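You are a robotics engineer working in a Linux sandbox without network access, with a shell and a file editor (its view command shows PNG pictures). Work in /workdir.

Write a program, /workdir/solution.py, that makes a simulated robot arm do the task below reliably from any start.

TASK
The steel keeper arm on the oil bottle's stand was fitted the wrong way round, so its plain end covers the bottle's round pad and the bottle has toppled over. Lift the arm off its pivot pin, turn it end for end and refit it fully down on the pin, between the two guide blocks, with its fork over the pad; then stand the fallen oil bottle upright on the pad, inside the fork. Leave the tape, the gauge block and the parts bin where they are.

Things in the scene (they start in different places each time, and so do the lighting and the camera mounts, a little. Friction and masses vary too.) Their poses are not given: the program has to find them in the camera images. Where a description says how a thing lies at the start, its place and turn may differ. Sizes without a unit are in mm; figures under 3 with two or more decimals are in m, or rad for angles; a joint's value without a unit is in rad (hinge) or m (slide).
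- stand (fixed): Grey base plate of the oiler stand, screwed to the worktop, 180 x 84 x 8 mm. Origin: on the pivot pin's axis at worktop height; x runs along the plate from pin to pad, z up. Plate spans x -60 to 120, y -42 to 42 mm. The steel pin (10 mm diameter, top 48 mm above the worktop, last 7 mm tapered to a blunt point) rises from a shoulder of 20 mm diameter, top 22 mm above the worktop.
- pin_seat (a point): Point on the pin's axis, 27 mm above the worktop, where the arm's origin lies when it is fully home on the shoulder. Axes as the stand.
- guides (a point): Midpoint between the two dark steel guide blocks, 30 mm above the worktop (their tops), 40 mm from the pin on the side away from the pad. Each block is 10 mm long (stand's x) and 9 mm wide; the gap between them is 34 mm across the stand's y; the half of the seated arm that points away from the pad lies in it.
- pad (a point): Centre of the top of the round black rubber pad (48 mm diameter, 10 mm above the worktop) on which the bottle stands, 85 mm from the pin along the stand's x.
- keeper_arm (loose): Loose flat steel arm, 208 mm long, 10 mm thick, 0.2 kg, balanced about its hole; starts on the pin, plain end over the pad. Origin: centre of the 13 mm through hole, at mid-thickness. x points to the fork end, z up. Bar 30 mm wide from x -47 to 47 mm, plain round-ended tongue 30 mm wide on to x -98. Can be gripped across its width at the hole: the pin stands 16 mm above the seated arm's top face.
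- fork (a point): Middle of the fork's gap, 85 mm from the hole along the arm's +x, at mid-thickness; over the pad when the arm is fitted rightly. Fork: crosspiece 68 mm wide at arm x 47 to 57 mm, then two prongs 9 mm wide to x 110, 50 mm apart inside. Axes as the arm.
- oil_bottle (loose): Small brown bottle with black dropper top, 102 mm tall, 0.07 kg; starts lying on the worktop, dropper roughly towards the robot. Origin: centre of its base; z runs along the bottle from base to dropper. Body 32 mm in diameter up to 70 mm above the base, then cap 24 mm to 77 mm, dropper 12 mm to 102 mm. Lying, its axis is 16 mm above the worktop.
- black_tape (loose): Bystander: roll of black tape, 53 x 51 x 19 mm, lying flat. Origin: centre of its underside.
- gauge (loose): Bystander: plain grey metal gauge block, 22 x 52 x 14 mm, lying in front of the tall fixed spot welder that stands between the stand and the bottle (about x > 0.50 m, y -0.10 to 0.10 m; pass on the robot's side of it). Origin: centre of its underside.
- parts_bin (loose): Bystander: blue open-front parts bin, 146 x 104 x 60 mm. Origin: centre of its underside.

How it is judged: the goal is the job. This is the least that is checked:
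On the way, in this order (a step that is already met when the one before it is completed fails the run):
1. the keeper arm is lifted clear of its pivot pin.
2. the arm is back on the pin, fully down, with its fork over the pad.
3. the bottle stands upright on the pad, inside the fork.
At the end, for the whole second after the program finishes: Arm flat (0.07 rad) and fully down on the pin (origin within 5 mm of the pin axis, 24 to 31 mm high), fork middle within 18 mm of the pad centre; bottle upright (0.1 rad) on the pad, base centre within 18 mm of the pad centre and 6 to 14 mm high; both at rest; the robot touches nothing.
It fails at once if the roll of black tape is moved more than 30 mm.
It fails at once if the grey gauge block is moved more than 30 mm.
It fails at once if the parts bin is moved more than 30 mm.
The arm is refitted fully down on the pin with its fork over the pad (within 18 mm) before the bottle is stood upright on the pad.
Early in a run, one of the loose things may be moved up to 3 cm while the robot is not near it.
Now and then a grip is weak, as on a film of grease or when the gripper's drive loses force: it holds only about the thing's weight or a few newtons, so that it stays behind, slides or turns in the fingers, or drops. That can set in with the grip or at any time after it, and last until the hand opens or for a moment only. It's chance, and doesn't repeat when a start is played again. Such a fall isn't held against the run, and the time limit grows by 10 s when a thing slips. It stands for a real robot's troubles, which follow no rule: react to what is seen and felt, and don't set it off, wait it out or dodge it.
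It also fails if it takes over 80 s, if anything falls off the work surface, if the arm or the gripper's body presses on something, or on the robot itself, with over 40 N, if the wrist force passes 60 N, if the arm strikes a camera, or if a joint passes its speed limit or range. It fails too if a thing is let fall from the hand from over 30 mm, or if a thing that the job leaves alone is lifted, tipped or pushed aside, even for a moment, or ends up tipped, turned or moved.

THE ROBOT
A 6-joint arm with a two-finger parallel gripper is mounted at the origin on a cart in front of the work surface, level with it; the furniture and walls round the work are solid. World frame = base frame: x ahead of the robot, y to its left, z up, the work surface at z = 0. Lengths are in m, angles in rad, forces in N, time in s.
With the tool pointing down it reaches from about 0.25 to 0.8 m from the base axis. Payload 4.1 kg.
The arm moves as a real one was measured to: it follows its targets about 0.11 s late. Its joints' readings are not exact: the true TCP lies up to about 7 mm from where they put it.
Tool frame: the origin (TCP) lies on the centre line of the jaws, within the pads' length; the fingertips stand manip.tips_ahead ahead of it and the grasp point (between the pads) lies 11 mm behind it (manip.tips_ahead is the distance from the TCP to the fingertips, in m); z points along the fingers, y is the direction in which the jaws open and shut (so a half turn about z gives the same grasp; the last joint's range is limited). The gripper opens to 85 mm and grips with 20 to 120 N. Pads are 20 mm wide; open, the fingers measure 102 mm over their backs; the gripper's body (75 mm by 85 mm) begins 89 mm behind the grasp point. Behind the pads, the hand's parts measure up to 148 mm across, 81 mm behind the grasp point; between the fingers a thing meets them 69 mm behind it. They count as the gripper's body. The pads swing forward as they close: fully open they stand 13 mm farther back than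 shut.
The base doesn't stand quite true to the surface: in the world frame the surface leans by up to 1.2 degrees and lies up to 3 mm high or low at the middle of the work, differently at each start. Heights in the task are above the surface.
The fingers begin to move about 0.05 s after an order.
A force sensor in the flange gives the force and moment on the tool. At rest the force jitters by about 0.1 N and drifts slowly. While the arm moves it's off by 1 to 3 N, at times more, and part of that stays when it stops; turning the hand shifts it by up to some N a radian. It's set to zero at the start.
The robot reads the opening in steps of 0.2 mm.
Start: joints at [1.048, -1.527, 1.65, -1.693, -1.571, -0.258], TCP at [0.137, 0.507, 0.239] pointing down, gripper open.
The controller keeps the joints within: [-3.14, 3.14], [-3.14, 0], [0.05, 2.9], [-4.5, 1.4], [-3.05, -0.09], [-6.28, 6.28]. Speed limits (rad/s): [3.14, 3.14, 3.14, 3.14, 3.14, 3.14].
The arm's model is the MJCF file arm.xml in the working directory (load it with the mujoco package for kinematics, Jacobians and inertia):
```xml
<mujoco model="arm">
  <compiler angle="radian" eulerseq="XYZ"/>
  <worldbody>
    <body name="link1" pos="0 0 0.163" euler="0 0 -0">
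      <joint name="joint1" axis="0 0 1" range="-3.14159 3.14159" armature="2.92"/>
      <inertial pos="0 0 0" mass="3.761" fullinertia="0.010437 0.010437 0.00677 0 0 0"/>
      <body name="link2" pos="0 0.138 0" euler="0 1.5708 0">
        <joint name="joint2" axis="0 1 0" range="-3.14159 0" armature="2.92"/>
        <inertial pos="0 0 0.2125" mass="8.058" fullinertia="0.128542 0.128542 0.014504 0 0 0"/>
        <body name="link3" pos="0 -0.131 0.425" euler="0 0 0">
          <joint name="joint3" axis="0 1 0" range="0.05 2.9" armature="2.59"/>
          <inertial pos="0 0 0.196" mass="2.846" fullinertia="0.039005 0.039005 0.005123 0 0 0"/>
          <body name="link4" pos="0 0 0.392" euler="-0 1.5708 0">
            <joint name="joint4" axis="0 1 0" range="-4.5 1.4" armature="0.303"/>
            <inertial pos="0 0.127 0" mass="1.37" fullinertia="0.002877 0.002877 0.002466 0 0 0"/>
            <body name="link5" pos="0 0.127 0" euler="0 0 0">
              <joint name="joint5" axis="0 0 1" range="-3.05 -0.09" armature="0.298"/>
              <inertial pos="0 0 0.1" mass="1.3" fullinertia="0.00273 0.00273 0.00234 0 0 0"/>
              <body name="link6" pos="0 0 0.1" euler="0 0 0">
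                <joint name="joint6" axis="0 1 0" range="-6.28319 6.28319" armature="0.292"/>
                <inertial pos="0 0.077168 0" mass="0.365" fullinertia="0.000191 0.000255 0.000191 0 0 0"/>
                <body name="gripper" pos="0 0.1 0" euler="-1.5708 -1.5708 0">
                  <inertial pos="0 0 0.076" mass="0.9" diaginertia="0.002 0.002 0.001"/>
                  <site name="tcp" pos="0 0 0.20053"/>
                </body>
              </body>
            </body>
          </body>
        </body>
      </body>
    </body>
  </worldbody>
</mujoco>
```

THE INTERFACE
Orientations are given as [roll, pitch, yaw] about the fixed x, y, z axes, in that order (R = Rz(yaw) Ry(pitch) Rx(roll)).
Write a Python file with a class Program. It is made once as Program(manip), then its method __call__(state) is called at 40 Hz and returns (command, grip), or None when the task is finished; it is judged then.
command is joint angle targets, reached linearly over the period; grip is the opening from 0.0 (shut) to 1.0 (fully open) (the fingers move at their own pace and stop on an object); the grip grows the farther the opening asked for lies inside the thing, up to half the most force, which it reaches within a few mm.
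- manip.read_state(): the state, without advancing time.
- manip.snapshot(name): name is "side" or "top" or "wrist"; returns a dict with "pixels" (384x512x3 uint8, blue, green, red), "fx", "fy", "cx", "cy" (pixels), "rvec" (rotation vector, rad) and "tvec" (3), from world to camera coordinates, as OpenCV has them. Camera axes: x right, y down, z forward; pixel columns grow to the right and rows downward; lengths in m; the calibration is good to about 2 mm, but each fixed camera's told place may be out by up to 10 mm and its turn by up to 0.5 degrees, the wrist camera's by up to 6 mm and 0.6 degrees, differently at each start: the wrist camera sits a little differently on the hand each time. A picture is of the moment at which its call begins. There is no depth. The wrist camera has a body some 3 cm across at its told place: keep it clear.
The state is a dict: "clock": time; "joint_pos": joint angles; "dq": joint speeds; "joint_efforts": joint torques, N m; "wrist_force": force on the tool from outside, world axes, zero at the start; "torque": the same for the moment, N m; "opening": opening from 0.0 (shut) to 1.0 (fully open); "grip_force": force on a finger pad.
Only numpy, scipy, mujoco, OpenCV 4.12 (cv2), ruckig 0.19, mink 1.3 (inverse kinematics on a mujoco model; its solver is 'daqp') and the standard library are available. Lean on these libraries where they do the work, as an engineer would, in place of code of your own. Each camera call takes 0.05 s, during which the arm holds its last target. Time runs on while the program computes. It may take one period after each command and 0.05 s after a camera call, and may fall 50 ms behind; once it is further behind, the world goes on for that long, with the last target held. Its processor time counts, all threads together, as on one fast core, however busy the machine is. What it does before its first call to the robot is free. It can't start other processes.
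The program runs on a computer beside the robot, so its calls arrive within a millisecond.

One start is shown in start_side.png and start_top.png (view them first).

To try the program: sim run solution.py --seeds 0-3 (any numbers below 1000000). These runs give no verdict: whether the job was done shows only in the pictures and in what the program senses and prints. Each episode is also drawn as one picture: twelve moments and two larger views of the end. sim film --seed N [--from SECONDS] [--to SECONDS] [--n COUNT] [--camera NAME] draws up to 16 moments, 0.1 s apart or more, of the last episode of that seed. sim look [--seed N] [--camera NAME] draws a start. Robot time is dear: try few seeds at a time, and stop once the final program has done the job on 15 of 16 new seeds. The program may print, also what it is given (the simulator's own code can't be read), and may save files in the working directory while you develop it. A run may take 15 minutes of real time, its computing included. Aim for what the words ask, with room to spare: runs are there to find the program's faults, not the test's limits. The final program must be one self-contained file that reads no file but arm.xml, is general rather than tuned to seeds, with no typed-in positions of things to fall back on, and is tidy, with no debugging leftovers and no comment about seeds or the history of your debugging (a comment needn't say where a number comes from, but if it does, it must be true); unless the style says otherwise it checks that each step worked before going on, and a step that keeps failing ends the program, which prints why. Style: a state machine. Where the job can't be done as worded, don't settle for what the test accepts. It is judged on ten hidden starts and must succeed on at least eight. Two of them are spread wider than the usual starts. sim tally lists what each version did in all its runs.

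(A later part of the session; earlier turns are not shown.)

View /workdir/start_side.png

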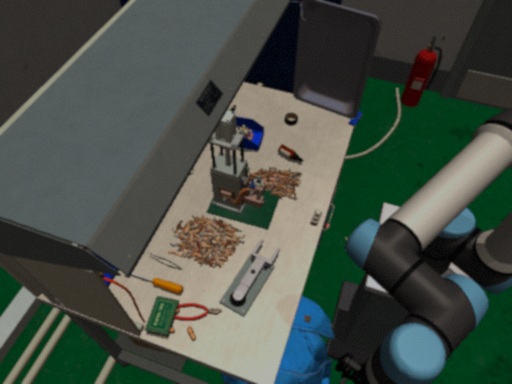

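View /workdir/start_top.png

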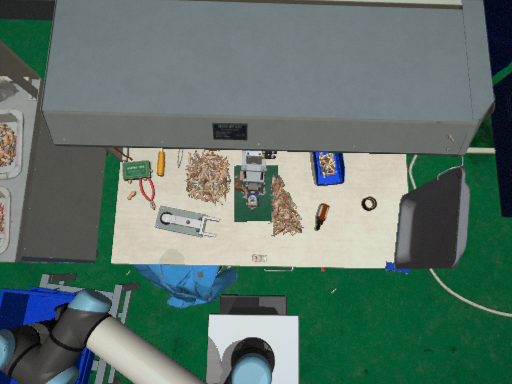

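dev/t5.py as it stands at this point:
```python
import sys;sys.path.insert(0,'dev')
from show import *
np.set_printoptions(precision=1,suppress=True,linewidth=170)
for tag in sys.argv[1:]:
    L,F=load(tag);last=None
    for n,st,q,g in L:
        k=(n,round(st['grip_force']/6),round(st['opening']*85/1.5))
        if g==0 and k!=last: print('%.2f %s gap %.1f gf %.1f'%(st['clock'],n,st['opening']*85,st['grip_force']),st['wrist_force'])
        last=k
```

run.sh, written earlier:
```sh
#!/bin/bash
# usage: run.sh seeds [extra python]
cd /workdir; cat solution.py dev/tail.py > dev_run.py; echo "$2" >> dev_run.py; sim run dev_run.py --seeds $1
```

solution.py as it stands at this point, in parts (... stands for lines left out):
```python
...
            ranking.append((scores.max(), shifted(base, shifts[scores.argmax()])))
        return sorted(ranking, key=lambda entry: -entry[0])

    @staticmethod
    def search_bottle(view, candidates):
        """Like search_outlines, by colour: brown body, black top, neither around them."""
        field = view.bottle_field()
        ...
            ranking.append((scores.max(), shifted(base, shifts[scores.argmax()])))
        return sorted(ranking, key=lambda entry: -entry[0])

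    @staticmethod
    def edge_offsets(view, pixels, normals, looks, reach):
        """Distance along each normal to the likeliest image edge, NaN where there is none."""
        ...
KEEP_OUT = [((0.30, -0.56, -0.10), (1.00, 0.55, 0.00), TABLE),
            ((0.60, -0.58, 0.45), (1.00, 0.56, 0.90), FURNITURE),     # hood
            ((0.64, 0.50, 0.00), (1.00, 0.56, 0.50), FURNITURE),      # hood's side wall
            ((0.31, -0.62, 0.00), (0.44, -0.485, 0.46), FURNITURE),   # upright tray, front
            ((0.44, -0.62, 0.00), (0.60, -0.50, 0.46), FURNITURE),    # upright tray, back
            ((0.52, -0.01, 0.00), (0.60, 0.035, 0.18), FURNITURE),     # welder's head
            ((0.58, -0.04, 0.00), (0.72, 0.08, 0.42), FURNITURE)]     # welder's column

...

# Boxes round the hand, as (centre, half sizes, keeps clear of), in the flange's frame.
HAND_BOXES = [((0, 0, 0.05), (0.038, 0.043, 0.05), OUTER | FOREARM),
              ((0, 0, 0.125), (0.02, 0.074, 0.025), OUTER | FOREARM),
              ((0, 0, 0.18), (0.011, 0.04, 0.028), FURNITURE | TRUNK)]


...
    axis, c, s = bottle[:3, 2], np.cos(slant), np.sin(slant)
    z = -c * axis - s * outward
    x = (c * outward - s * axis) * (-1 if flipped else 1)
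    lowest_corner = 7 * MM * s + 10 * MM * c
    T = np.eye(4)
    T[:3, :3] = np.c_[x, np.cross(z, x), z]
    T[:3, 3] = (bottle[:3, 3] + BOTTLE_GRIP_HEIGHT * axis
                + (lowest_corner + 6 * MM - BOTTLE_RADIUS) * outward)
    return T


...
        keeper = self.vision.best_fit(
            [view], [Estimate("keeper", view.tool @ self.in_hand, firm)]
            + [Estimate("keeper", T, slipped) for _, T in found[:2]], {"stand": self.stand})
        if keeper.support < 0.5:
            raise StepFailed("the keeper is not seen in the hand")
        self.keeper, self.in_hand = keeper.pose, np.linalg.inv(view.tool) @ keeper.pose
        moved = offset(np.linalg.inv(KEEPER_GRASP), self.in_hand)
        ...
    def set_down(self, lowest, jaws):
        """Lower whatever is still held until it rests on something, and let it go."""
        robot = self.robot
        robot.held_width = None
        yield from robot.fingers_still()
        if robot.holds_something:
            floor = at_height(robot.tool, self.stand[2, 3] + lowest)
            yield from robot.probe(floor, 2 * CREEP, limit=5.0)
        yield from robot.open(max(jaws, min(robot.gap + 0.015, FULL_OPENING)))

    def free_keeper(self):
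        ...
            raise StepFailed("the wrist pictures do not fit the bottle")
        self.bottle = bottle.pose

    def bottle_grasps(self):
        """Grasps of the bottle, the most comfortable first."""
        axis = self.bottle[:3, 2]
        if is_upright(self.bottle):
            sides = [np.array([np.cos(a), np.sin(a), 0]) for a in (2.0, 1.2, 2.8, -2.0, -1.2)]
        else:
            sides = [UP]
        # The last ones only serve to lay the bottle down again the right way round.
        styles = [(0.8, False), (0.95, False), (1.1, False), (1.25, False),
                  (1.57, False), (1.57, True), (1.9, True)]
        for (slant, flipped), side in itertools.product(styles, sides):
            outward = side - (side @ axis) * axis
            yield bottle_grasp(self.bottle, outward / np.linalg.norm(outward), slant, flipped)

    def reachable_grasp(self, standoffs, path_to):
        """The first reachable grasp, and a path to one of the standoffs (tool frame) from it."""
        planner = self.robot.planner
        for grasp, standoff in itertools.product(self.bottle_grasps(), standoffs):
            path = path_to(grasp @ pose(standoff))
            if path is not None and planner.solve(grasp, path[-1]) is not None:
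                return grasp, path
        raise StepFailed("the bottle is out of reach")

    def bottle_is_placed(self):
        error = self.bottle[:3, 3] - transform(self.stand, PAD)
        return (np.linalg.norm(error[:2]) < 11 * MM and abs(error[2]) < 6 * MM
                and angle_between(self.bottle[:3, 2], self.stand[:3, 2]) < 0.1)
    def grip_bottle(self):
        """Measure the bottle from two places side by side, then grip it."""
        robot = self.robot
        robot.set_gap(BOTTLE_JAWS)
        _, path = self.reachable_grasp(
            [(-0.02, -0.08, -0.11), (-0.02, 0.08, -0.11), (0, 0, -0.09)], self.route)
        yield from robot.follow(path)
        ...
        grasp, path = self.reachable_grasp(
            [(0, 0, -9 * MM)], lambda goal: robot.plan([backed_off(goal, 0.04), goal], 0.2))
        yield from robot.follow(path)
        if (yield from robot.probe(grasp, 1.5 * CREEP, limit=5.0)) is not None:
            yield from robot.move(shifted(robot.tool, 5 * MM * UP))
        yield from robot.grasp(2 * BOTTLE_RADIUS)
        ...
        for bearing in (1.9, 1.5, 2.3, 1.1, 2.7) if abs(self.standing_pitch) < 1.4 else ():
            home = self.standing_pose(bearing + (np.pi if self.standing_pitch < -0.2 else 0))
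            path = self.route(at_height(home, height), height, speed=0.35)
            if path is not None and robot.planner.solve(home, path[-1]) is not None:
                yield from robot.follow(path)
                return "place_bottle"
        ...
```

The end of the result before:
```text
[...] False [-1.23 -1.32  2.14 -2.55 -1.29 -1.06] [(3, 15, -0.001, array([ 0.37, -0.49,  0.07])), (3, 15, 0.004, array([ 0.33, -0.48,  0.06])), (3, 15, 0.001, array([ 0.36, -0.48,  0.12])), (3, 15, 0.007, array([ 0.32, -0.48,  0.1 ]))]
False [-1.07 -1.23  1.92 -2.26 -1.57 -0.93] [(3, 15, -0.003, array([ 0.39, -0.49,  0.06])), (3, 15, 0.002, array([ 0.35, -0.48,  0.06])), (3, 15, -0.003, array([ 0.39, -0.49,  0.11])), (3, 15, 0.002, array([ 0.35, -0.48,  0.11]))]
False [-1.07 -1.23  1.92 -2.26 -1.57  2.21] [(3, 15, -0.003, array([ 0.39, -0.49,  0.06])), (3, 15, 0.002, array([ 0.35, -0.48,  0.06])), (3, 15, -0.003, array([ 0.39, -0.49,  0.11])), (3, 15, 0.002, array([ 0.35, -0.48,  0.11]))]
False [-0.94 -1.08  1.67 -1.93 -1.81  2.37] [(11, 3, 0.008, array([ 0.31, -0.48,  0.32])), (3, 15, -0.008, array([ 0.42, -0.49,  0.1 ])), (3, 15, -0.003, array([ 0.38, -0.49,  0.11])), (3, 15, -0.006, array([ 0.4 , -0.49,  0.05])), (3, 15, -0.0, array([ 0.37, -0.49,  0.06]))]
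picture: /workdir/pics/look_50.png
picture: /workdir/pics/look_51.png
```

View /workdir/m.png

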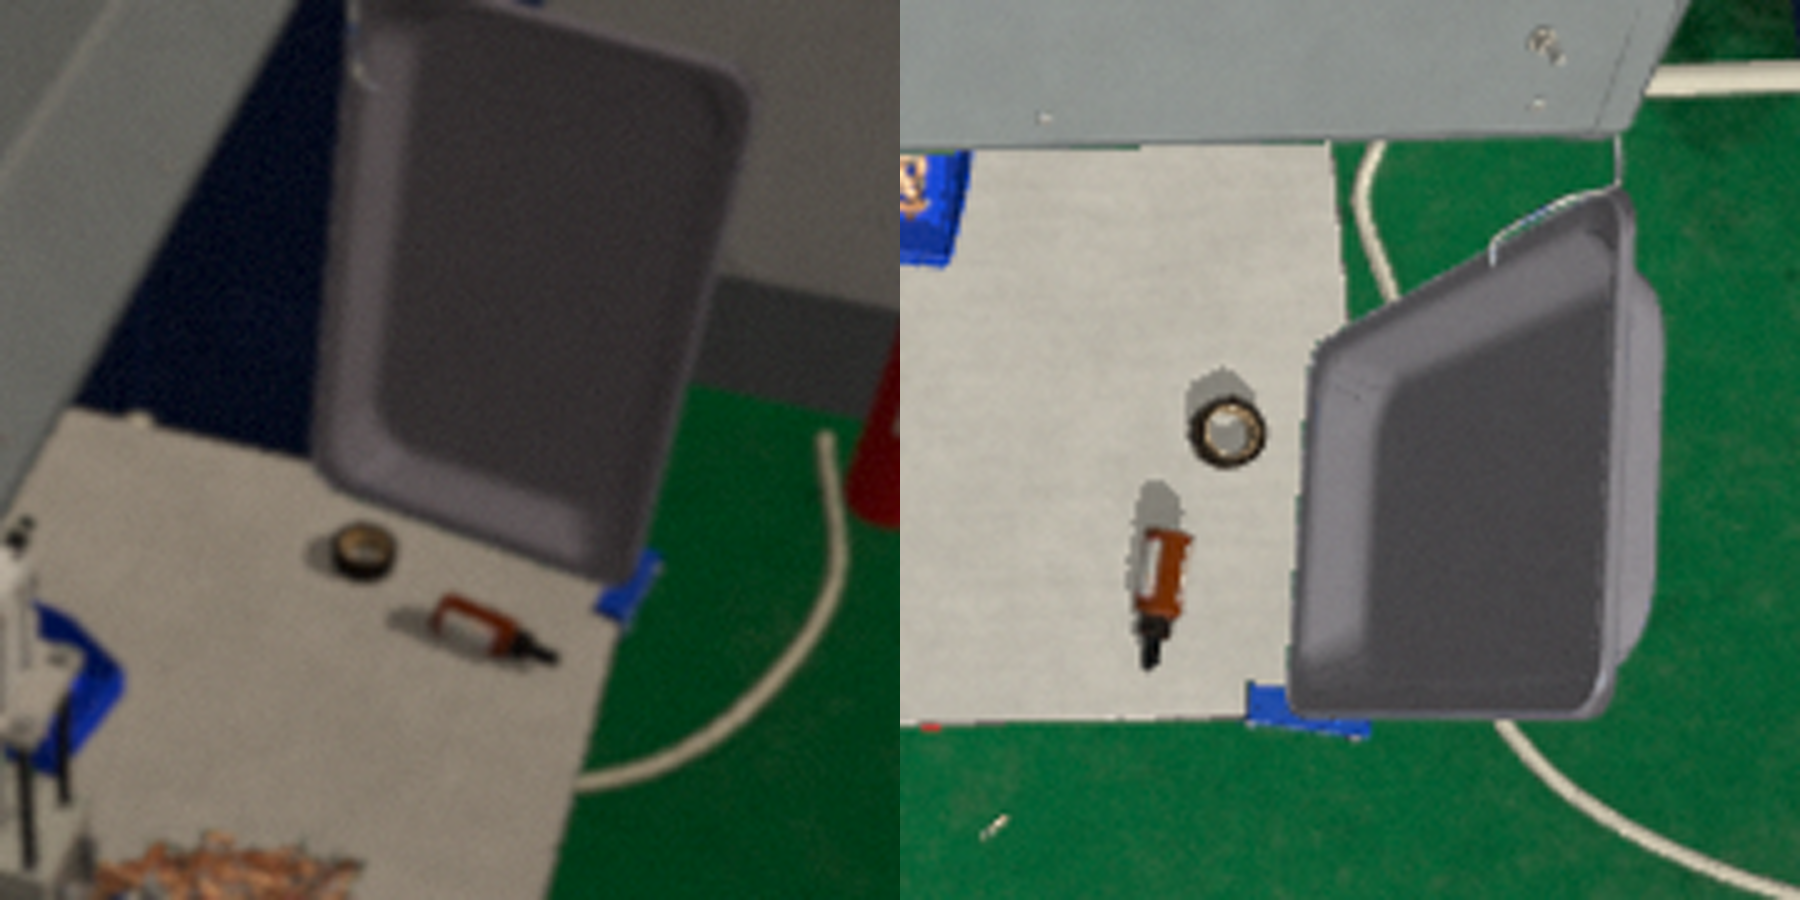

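```bash
cd /workdir; python - <<'E'
s=open('solution.py').read()
def rep(a,b):
    global s
    assert s.count(a)==1,(a,s.count(a)); s=s.replace(a,b)
rep('''            ((0.31, -0.62, 0.00), (0.44, -0.485, 0.46), FURNITURE),   # upright tray, front
            ((0.44, -0.62, 0.00), (0.60, -0.50, 0.46), FURNITURE),    # upright tray, back
''','''            ((0.31, -0.62, 0.00), (0.44, -0.497, 0.16), FURNITURE),   # upright tray, front
            ((0.31, -0.62, 0.16), (0.44, -0.485, 0.46), FURNITURE),
            ((0.44, -0.62, 0.00), (0.60, -0.505, 0.46), FURNITURE),   # upright tray, back
''')
rep('''              ((0, 0, 0.125), (0.02, 0.074, 0.025), OUTER | FOREARM),
''','''              ((0, 0, 0.115), (0.02, 0.074, 0.02), OUTER | FOREARM),
              ((0, 0, 0.145), (0.018, 0.06, 0.012), OUTER | FOREARM),
''')
rep('''    @staticmethod
    def coordinates(''','''    def reaches(self, T):
        """Whether the arm, elbow up, can hold the tool at T clear of everything."""
        base = heading(T[:3, 3]) - 0.3
        wrist = base - wrapped(heading(T[:3, 0]), self.yaw_centre)
        return self.solve(T, [base, -1.4, 2.1, -2.3, -np.pi / 2, wrist]) is not None

    @staticmethod
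    def coordinates(''')
rep('''    lowest_corner = 7 * MM * s + 10 * MM * c
    T = np.eye(4)
    T[:3, :3] = np.c_[x, np.cross(z, x), z]
    T[:3, 3] = (bottle[:3, 3] + BOTTLE_GRIP_HEIGHT * axis
                + (lowest_corner + 6 * MM - BOTTLE_RADIUS) * outward)
''','''    y = np.cross(z, x)
    # The pads' lowest corners reach 10 mm past the axis; less if one finger is the lower.
    corner = 7 * MM * s + 10 * MM * abs(c)
    depth = 10 * MM - 20 * MM * abs(y[2])
    T = np.eye(4)
    T[:3, :3] = np.c_[x, y, z]
    T[:3, 3] = bottle[:3, 3] + BOTTLE_GRIP_HEIGHT * axis + (corner - depth) * outward
''')
a=s.index("    def bottle_grasps");b=s.index("    def bottle_is_placed")
s=s[:a]+'''    def bottle_grasps(self):
        """Grasps of the bottle, the most comfortable first."""
        axis = self.bottle[:3, 2]
        if is_upright(self.bottle):
            sides = [np.array([np.cos(a), np.sin(a), 0]) for a in (2.0, 1.2, 2.8, -2.0, -1.2)]
        else:
            sides = [UP + lean * np.cross(UP, axis) for lean in (0.0, 0.2, -0.2)]
        direct = [(0.8, False), (0.95, False), (1.1, False), (1.25, False)]
        for_relaying = [(1.57, False), (1.57, True), (1.9, True)]
        for styles in (direct, for_relaying):
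            for side, (slant, flipped) in itertools.product(sides, styles):
                outward = side - (side @ axis) * axis
                yield bottle_grasp(self.bottle, outward / np.linalg.norm(outward), slant, flipped)

    def approach(self, grasps, standoffs, path_to):
        """Go to a standoff (in the tool's frame) from the first grasp that allows it."""
        for grasp in grasps:
            for goal in (grasp @ pose(standoff) for standoff in standoffs):
                path = path_to(goal) if self.robot.planner.reaches(goal) else None
                if path is not None:
                    yield from self.robot.follow(path)
                    return grasp
        raise StepFailed("the bottle is out of reach")

'''+s[b:]
a=s.index('''        robot.set_gap(BOTTLE_JAWS)
        _, path''');b=s.index("        if (yield from robot.probe(grasp, 1.5 * CREEP, limit=5.0))")
s=s[:a]+'''        reaches = robot.planner.reaches
        robot.set_gap(BOTTLE_JAWS)
        yield from self.approach(
            itertools.chain(filter(reaches, self.bottle_grasps()), self.bottle_grasps()),
            [(-0.02, -0.08, -0.11), (-0.02, 0.08, -0.11), (0, 0, -0.09)], self.route)
        views = [robot.look()]
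        self.measure_bottle(views, 0.06)
        yield from self.approach(filter(reaches, self.bottle_grasps()), [(0, 0, -0.06)],
                                 lambda goal: robot.plan([goal]))
        views.append(robot.look())
        self.measure_bottle(views, 0.02)
        if self.bottle_is_placed():
            return None
        if self.first_found is None:
            self.first_found = transform(self.bottle, BOTTLE_GRIP_HEIGHT * UP)
        grasp = yield from self.approach(
            filter(reaches, self.bottle_grasps()), [(0, 0, -9 * MM)],
            lambda goal: robot.plan([backed_off(goal, 0.04), goal], speed=0.2))
'''+s[b:]
rep("path is not None and robot.planner.solve(home, path[-1]) is not None","path is not None and robot.planner.reaches(home)")
rep('''        robot.held_width = None
        yield from robot.fingers_still()
        if robot.holds_something:''','''        robot.held_width = None
        if robot.grip > 0:
            return
        yield from robot.fingers_still()
        if robot.holds_something:''')
rep("max(jaws, min(robot.gap + 0.015, FULL_OPENING))","np.clip(robot.gap + 0.012, jaws, FULL_OPENING)")
rep('''        if keeper.support < 0.5:
            raise StepFailed("the keeper is not seen in the hand")''','''        if keeper.support < 0.4:
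            raise StepFailed("the keeper is not seen in the hand")''')
open('solution.py','w').write(s)
E
cat >> dev/tail.py <<'E'
def drops(*spec):
    def f(s,st,r):
        for n,t,d,*k in spec:
            if s.cur==n and s.n[n]==(k[0] if k else 1) and t<st['clock']-s.t0<t+d: return r[0],.036/.085
        return r
    return f
E
dev/run.sh 111 "INJECT=drops(('carry_bottle',1.9,.35))" ; dev/run.sh 8 "INJECT=drops(('turn_keeper',.3,.35),('carry_bottle',2.7,.35))";  dev/run.sh 9 "INJECT=drops(('turn_keeper',1.8,.35),('carry_bottle',1.1,.35))"
```

```text
seed 111: ran (54.3 s, 2.98 s of it while the program computed)
  peaks (forces smoothed over 0.04 s; joint_speed as a share of its limit): {'wrist_N': 10.89, 'joint_speed': 0.69}
  printed:
    tag 2262101_2303
    0.0 survey gap 84.9 gf 0
    0.9 calibrate gap 84.9 gf 0
         fit stand sup 0.95 d=[1.1 3.1 0.6] mm [ 0.    -0.001 -0.01 ]
         fit keeper sup 0.90 d=[-0.7 -3.3  2.6] mm [ 0.001 -0.005  0.023]
         height err -1.3 mount [ 0.0728 -0.0092 -0.179 ]
    5.8 grip_keeper gap 84.9 gf 0 [ 0.454  0.28   0.002 -0.159  0.987  0.001  0.    -0.001  1.   ]
    7.9 lift_keeper gap 26.0 gf 61
         best keeper #0 of [0.7  0.46 0.47] d0=[-1.   0.5  0.2] [ 0. -0.  0.]
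    8.9 turn_keeper gap 26.0 gf 60
    11.3 seat_keeper gap 26.0 gf 60
         best keeper #0 of [0.69 0.68 0.73] d0=[-0.1  0.   0.3] [-0. -0.  0.]
         fit stand sup 1.00 d=[-0.   0.3 -0.1] mm [-0.     0.     0.001]
         contact [-0.7  0.3  7.2] short of goal 6.8
    14.3 inspect_keeper gap 48.1 gf 0
         fit keeper sup 0.90 d=[ 0.4 -0.   1.4] mm [ 0.001 -0.    -0.003]
    15.4 find_bottle gap 48.1 gf 0
    15.8 grip_bottle gap 48.1 gf 0
         best bottle #0 of [0.92] d0=[-7.3  1.1  1.8] [ 0.05  0.01 -0.  ]
         best bottle #0 of [0.84] d0=[-10.6  -1.1   5.5] [-0.02 -0.01 -0.  ]
    22.3 lift_bottle gap 26.8 gf 62 [ 0.425 -0.422  0.027 -0.014  0.004 -1.    -0.97   0.243  0.014]
    23.1 s: lift_bottle failed: the thing slipped out of the fingers
    23.2 free_bottle gap 0.0 gf 0
    24.9 find_bottle gap 43.9 gf 0
    25.5 grip_bottle gap 43.9 gf 0
         best bottle #0 of [0.92] d0=[-6.5 -2.4  4.2] [-0.03  0.01  0.  ]
         best bottle #0 of [0.75] d0=[-9.9 -0.9  5.9] [-0.02 -0.02 -0.  ]
    30.3 lift_bottle gap 27.0 gf 62 [ 0.424 -0.423  0.026 -0.016  0.004 -1.    -0.97   0.244  0.017]
         best bottle #0 of [1.   0.97 1.   1.   0.85] d0=[-0.8 -0.5 -1.7] [-0.01  0.01 -0.  ]
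    31.2 carry_bottle gap 27.0 gf 62
    34.0 s: carry_bottle failed: the thing slipped out of the fingers
    34.1 feel_bottle gap 0.0 gf 0
    34.3 free_bottle gap 0.0 gf 0
    35.8 find_bottle gap 43.9 gf 0
    36.7 s: find_bottle failed: no camera shows the bottle
    36.7 clear_view gap 43.9 gf 0
    39.0 find_bottle gap 43.9 gf 0
    39.3 grip_bottle gap 43.9 gf 0
         best bottle #0 of [0.96] d0=[-0.9 -1.9 -1.5] [-0.04 -0.    0.  ]
         best bottle #0 of [0.8] d0=[-4.7 -2.3  1.1] [-0.04  0.   -0.  ]
    45.3 lift_bottle gap 27.2 gf 61 [ 0.41   0.057  0.021  0.     0.    -1.    -0.422 -0.906 -0.   ]
         best bottle #0 of [1.   0.55 0.55 0.27 0.77] d0=[ 0.1 -0.2 -0.8] [-0. -0. -0.]
    46.2 carry_bottle gap 27.2 gf 60
    48.6 place_bottle gap 27.2 gf 60
         best bottle #0 of [1.   0.29 1.   1.   0.55] d0=[ 0.  -0.  -0.2] [-0.  0. -0.]
         fit stand sup 0.89 d=[-0.7  1.6 -0.1] mm [-0.    -0.     0.001]
         contact [-1.2 -0.6  5.5] short of goal 9.0
    51.8 inspect_bottle gap 43.9 gf 0
         best bottle #0 of [0.78 0.82] d0=[-0.6  0.1  0.3] [-0.01 -0.01 -0.  ]
    Done after 53.0 s.
    bottle scores [0.77, 0.45, 0.94, 0.35, 0.95, 0.34, 0.57, 0.45, 0.77, 0.41, 0.92, 0.34, 0.95, 0.33, 0.93, 0.47, 0.45, 0.53, 0.34, 0.57, 0.43, 0.75, 0.45, 0.89, 0.35, 0.89, 0.33, 0.85, 0.81, 0.84]
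    final bottle [-0.6358  0.0552  0.3188] [-0.0047 -0.0074  1.    ] keeper [ 0.0012 -0.0017  0.0014  0.0015 -0.0004 -0.0038]
seed 111 drawn, picture: /workdir/pics/film_13_111.png
1 run
seed 8: ran (50.96 s, 3.98 s of it while the program computed)
  peaks (forces smoothed over 0.04 s; joint_speed as a share of its limit): {'wrist_N': 9.78, 'joint_speed': 0.7}
  printed:
    tag 2263143_2332
    0.0 survey gap 84.9 gf 0
    1.1 calibrate gap 84.9 gf 0
         fit stand sup 0.97 d=[ 3.1 -0.5  1.8] mm [ 0.002 -0.002 -0.008]
         fit keeper sup 0.94 d=[-3.   0.5  2.8] mm [ 0.001 -0.    -0.013]
         height err -0.4 mount [ 0.073  -0.0056 -0.1788]
    5.9 grip_keeper gap 84.9 gf 0 [ 0.424  0.248  0.002 -0.287  0.958  0.002  0.002 -0.002  1.   ]
    8.1 lift_keeper gap 26.0 gf 61
         best keeper #0 of [0.94 0.92 0.94] d0=[ 0.1  0.7 -0.3] [ 0. -0.  0.]
    9.0 turn_keeper gap 26.0 gf 60
    10.3 s: turn_keeper failed: the thing slipped out of the fingers
    10.4 free_keeper gap 0.0 gf 0
    11.2 inspect_keeper gap 48.1 gf 0
         fit keeper sup 0.36 d=[ 1.  -1.9 -1.9] mm [-0.001  0.005  0.015]
    12.0 s: inspect_keeper failed: the keeper is not seen seated with its fork over the pad
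    12.1 find_keeper gap 48.1 gf 0
         best keeper #0 of [0.93 0.93] d0=[-0.2  0.2 -0.6] [-0.  0.  0.]
    13.4 grip_keeper gap 84.9 gf 0 [ 0.424  0.248  0.002 -0.287  0.958  0.002  0.002 -0.002  1.   ]
    16.8 lift_keeper gap 26.2 gf 61
         best keeper #1 of [0.81 0.93 0.94] d0=[ 0.9 -0.1  1. ] [-0.   -0.06 -0.01]
    17.8 turn_keeper gap 26.2 gf 60
    20.1 seat_keeper gap 26.2 gf 60
         best keeper #0 of [0.87 0.73 0.74] d0=[-0.   0.1  0.4] [-0. -0. -0.]
         fit stand sup 1.00 d=[ 0.3  0.3 -0.2] mm [0.    0.001 0.   ]
         contact [-1.8 -1.6  9.4] short of goal 4.5
    23.4 inspect_keeper gap 48.1 gf 0
         fit keeper sup 0.85 d=[-0.6 -0.4  1.5] mm [ 0.    -0.001 -0.017]
    24.5 find_bottle gap 48.1 gf 0
    24.8 grip_bottle gap 48.1 gf 0
         best bottle #0 of [0.92] d0=[-1.5 -1.2 -1.5] [-0.01  0.01 -0.  ]
         best bottle #0 of [0.92] d0=[-1.3  1.2 -0.4] [-0.01 -0.    0.  ]
    32.0 lift_bottle gap 27.6 gf 61 [ 0.552 -0.254  0.017 -0.003  0.001 -1.    -0.88   0.474  0.003]
         best bottle #0 of [0.95 0.92 0.55 0.95 0.95] d0=[-1.5 -0.1 -0.3] [-0.    0.02  0.  ]
    32.9 carry_bottle gap 27.6 gf 61
    36.5 s: carry_bottle failed: the thing slipped out of the fingers
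    36.6 feel_bottle gap 0.0 gf 0
    36.8 free_bottle gap 0.0 gf 0
    38.3 find_bottle gap 43.9 gf 0
    39.2 s: find_bottle failed: no camera shows the bottle
    39.2 clear_view gap 43.9 gf 0
    41.9 find_bottle gap 43.9 gf 0
    42.9 s: find_bottle failed: no camera shows the bottle
    42.9 clear_view gap 43.9 gf 0
    45.4 find_bottle gap 43.9 gf 0
    46.3 s: find_bottle failed: no camera shows the bottle
    46.3 clear_view gap 43.9 gf 0
    48.9 find_bottle gap 43.9 gf 0
    49.7 s: find_bottle failed: no camera shows the bottle
    Giving up: find_bottle failed 4 times.
    bottle scores [0.78, 0.37, 0.94, 0.37, 0.95, 0.3, 0.88, 0.53, 0.37, 0.53, 0.42, 0.55, 0.53, 0.52, 0.38, 0.43, 0.43, 0.54, 0.48, 0.52, 0.39, 0.59, 0.46, 0.55, 0.48, 0.53, 0.38, 0.43, 0.43, 0.52, 0.5]
    final bottle [-413.3236  -39.1771    4.6347] [0.17   0.9854 0.    ] keeper [-0.0006 -0.0004  0.0015  0.0003 -0.0006 -0.0174]
seed 8 drawn, picture: /workdir/pics/film_14_8.png
1 run
seed 9: ran (48.43 s, 3.32 s of it while the program computed)
  peaks (forces smoothed over 0.04 s; joint_speed as a share of its limit): {'wrist_N': 11.75, 'joint_speed': 0.68}
  printed:
    tag 2264156_2353
    0.0 survey gap 84.9 gf 0
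    0.7 calibrate gap 84.9 gf 0
         fit stand sup 0.97 d=[-1.8  2.8  2.3] mm [ 0.002  0.001 -0.015]
         fit keeper sup 0.90 d=[ 2.  -2.5  3.2] mm [ 0.    -0.003  0.014]
         height err 0.1 mount [ 0.0726 -0.0106 -0.1787]
    5.7 grip_keeper gap 84.9 gf 0 [ 0.417  0.165  0.002 -0.28   0.96  -0.001  0.002  0.001  1.   ]
    7.8 lift_keeper gap 26.0 gf 61
         best keeper #1 of [0.71 0.79 0.66] d0=[ 0.3  0.6 -0.3] [ 0.   -0.04  0.  ]
    8.7 turn_keeper gap 26.0 gf 60
    11.1 s: turn_keeper failed: the thing slipped out of the fingers
    11.2 free_keeper gap 3.9 gf 0
    12.0 inspect_keeper gap 48.1 gf 0
         fit keeper sup 0.38 d=[-0.6 -0.1  1.1] mm [-0.001 -0.     0.   ]
    12.8 s: inspect_keeper failed: the keeper is not seen seated with its fork over the pad
    12.9 find_keeper gap 48.1 gf 0
         best keeper #0 of [0.88 0.88] d0=[-0.7 -0.   0.2] [-0.   -0.01  0.  ]
    14.2 grip_keeper gap 84.9 gf 0 [ 0.417  0.165  0.002 -0.28   0.96  -0.001  0.002  0.001  1.   ]
    17.0 lift_keeper gap 25.8 gf 61
         best keeper #0 of [0.6  0.58 0.56] d0=[ 0.2  0.4 -0.3] [-0.    0.   -0.01]
    17.9 turn_keeper gap 25.8 gf 60
    18.6 seat_keeper gap 25.8 gf 60
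         best keeper #0 of [0.64 0.56 0.6 ] d0=[ 0.1  0.2 -0.4] [ 0.  0. -0.]
         fit stand sup 1.00 d=[-0.1  0.1 -0.2] mm [ 0.     0.001 -0.   ]
         contact [-2.1  0.2  6.5] short of goal 7.8
    21.6 inspect_keeper gap 48.1 gf 0
         fit keeper sup 0.85 d=[-0.5 -1.4  0. ] mm [ 0.    -0.002  0.011]
    22.6 find_bottle gap 48.1 gf 0
    23.0 grip_bottle gap 48.1 gf 0
         best bottle #0 of [0.84] d0=[-4.3  8.1  3.2] [0.09 0.01 0.  ]
         best bottle #0 of [0.88] d0=[-5.4 -0.4  1.4] [0.02 0.   0.  ]
    29.5 lift_bottle gap 27.6 gf 61 [ 0.43  -0.383  0.021  0.002 -0.001 -1.    -0.904  0.427 -0.002]
    30.4 s: lift_bottle failed: the thing slipped out of the fingers
    30.4 free_bottle gap 0.0 gf 0
    32.1 find_bottle gap 43.9 gf 0
    32.8 grip_bottle gap 43.9 gf 0
         best bottle #0 of [0.88] d0=[-3.7  7.   2. ] [ 0.09  0.01 -0.  ]
         best bottle #0 of [0.86] d0=[-5.6  0.1  2.2] [ 0.02  0.   -0.  ]
    37.8 lift_bottle gap 27.6 gf 61 [ 0.429 -0.384  0.022  0.003 -0.001 -1.    -0.903  0.43  -0.003]
         best bottle #0 of [1.   0.57 0.52 0.97 0.49] d0=[-0.8 -0.2  0. ] [-0.  0.  0.]
    38.6 carry_bottle gap 27.6 gf 60
    40.7 s: carry_bottle failed: the thing slipped out of the fingers
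    40.7 feel_bottle gap 0.0 gf 0
    41.0 free_bottle gap 0.0 gf 0
    42.5 find_bottle gap 43.9 gf 0
    43.2 grip_bottle gap 43.9 gf 0
         best bottle #1 of [0.1  0.22] d0=[ 11.  -46.  196.8] [ 0.19 -1.56 -0.18]
    45.3 s: grip_bottle failed: the wrist pictures do not fit the bottle
    45.6 free_bottle gap 43.9 gf 0
    46.3 find_bottle gap 43.9 gf 0
    46.9 grip_bottle gap 43.9 gf 0
    46.9 s: grip_bottle failed: the bottle is out of reach
    47.0 free_bottle gap 43.9 gf 0
    47.0 s: free_bottle failed: there is no clear path for the arm
    47.1 free_bottle gap 43.9 gf 0
    47.1 s: free_bottle failed: there is no clear path for the arm
    47.1 free_bottle gap 43.9 gf 0
    47.1 s: free_bottle failed: there is no clear path for the arm
    47.1 free_bottle gap 43.9 gf 0
    47.1 s: free_bottle failed: there is no clear path for the arm
    Giving up: free_bottle failed 4 times.
    bottle scores [0.81, 0.38, 0.91, 0.3, 0.95, 0.39, 0.53, 0.36, 0.77, 0.46, 0.92, 0.28, 0.95, 0.38, 0.86, 0.53, 0.38, 0.43, 0.38, 0.68, 0.48, 0.42, 0.42, 0.52, 0.36, 0.69, 0.42]
    final bottle [  49.9841 -214.58      4.6713] [0.9211 0.3894 0.    ] keeper [-0.0005 -0.0014  0.      0.0001 -0.0019  0.0115]
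seed 9 drawn, picture: /workdir/pics/film_15_9.png
1 run
```

View /workdir/pics/film_14_8.png

View /workdir/pics/film_15_9.png

```bash
cd /workdir; python dev/t5.py 2262101_2303 2264156_2353 | grep 'lift_b'; sim film --seed 9 --from 39.4 --to 42.4 --n 16 --camera wrist; sim film --seed 8 --from 35.4 --to 38.4 --n 16 --camera wrist;  sim film --seed 111 --from 21.4 --to 23.2 --n 12 --camera wrist
```

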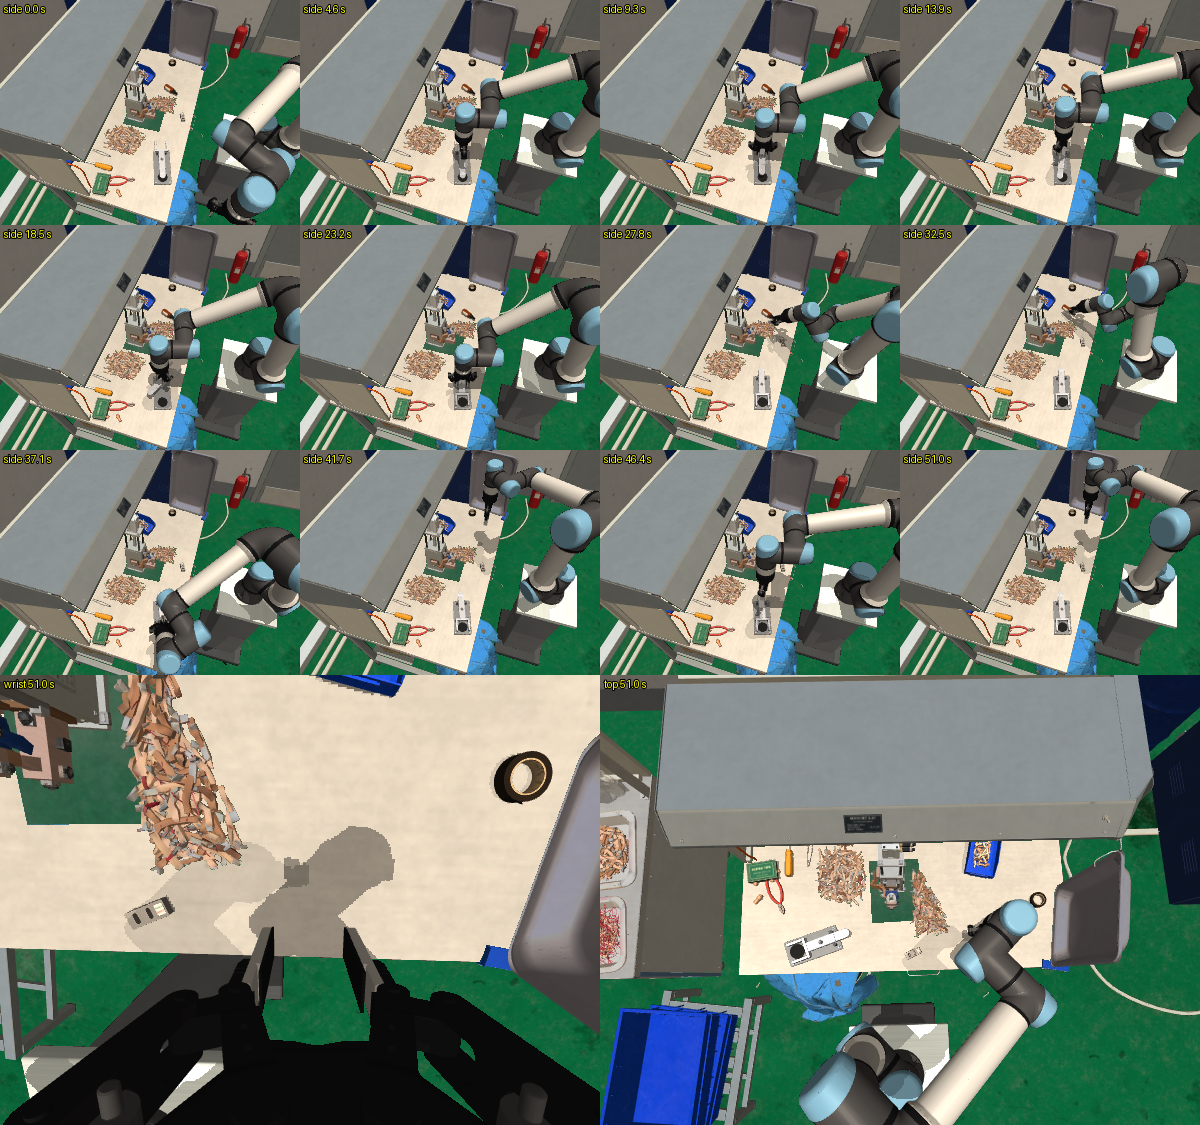

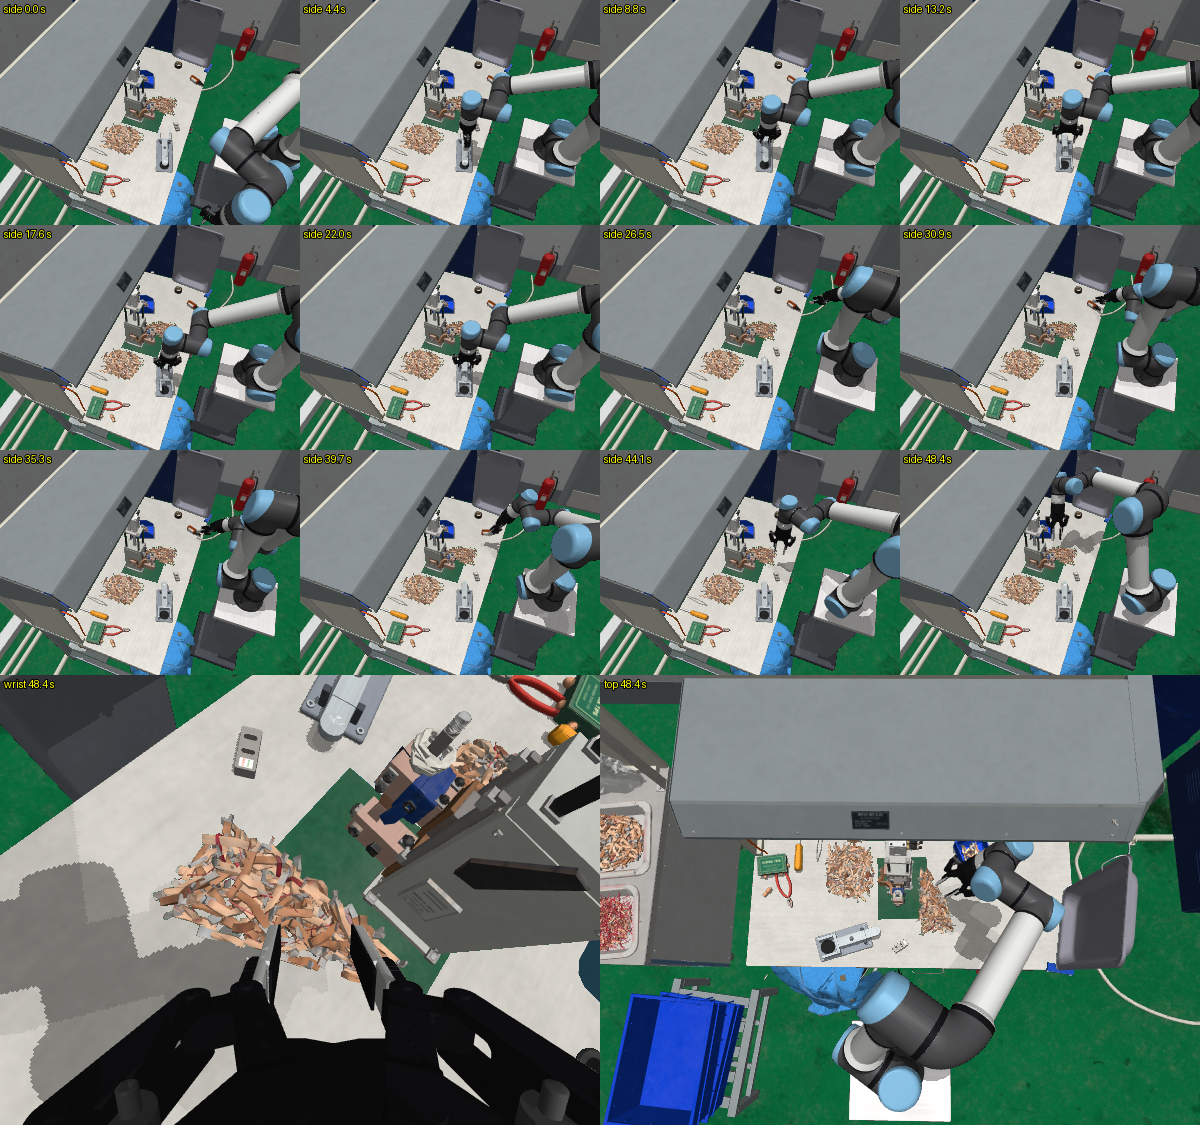

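```text
22.29 lift_bottle gap 26.8 gf 62.3 [-1.1 -2.1  5. ]
22.39 lift_bottle gap 30.5 gf 17.1 [-0.9 -1.4 -1.3]
22.42 lift_bottle gap 31.1 gf 6.4 [-0.7 -2.  -0.1]
22.57 lift_bottle gap 31.3 gf 2.9 [ 0.2 -2.1  0. ]
22.64 lift_bottle gap 27.2 gf 2.1 [-1.  -2.5  2.7]
22.67 lift_bottle gap 23.1 gf 2.4 [-0.5 -1.1  2.9]
22.69 lift_bottle gap 17.9 gf 0.0 [-0.7 -1.2  0.9]
22.72 lift_bottle gap 11.8 gf 0.0 [-0.4 -1.  -0.2]
22.74 lift_bottle gap 5.7 gf 0.0 [-1.1 -1.8  0.9]
22.77 lift_bottle gap 1.2 gf 0.0 [-0.5 -2.3  0.8]
22.79 lift_bottle gap 0.2 gf 0.0 [-0.6 -2.6  2. ]
30.29 lift_bottle gap 27.0 gf 62.3 [-0.7 -1.4  5.4]
45.27 lift_bottle gap 27.2 gf 60.7 [-1.7 -0.6 11.4]
29.50 lift_bottle gap 27.6 gf 60.9 [-4.2 -0.8  3.3]
29.60 lift_bottle gap 28.0 gf 54.9 [-2.5 -2.7 -0.3]
29.62 lift_bottle gap 31.1 gf 8.6 [-3.7 -1.8 -1.3]
29.85 lift_bottle gap 30.9 gf 2.7 [-3.9 -1.6 -1.6]
29.88 lift_bottle gap 27.2 gf 3.8 [-3.6 -0.8  1.7]
29.90 lift_bottle gap 22.5 gf 5.8 [-3.1 -0.4  5.1]
29.93 lift_bottle gap 16.9 gf 0.0 [-4.4 -1.4 -0.4]
29.95 lift_bottle gap 11.0 gf 0.0 [-3.4 -0.  -1.1]
29.98 lift_bottle gap 4.9 gf 0.0 [-3.1 -0.9 -0.6]
30.00 lift_bottle gap 1.0 gf 0.0 [-3.  -1.2 -0.6]
30.02 lift_bottle gap 0.2 gf 0.0 [-3.2 -0.6 -0.6]
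37.76 lift_bottle gap 27.6 gf 60.9 [-3.8 -0.6  3.4]
picture: /workdir/pics/part_1_9.png
picture: /workdir/pics/part_2_8.png
picture: /workdir/pics/part_3_111.png
```

View /workdir/pics/part_1_9.png

View /workdir/pics/part_2_8.png

View /workdir/pics/part_3_111.png

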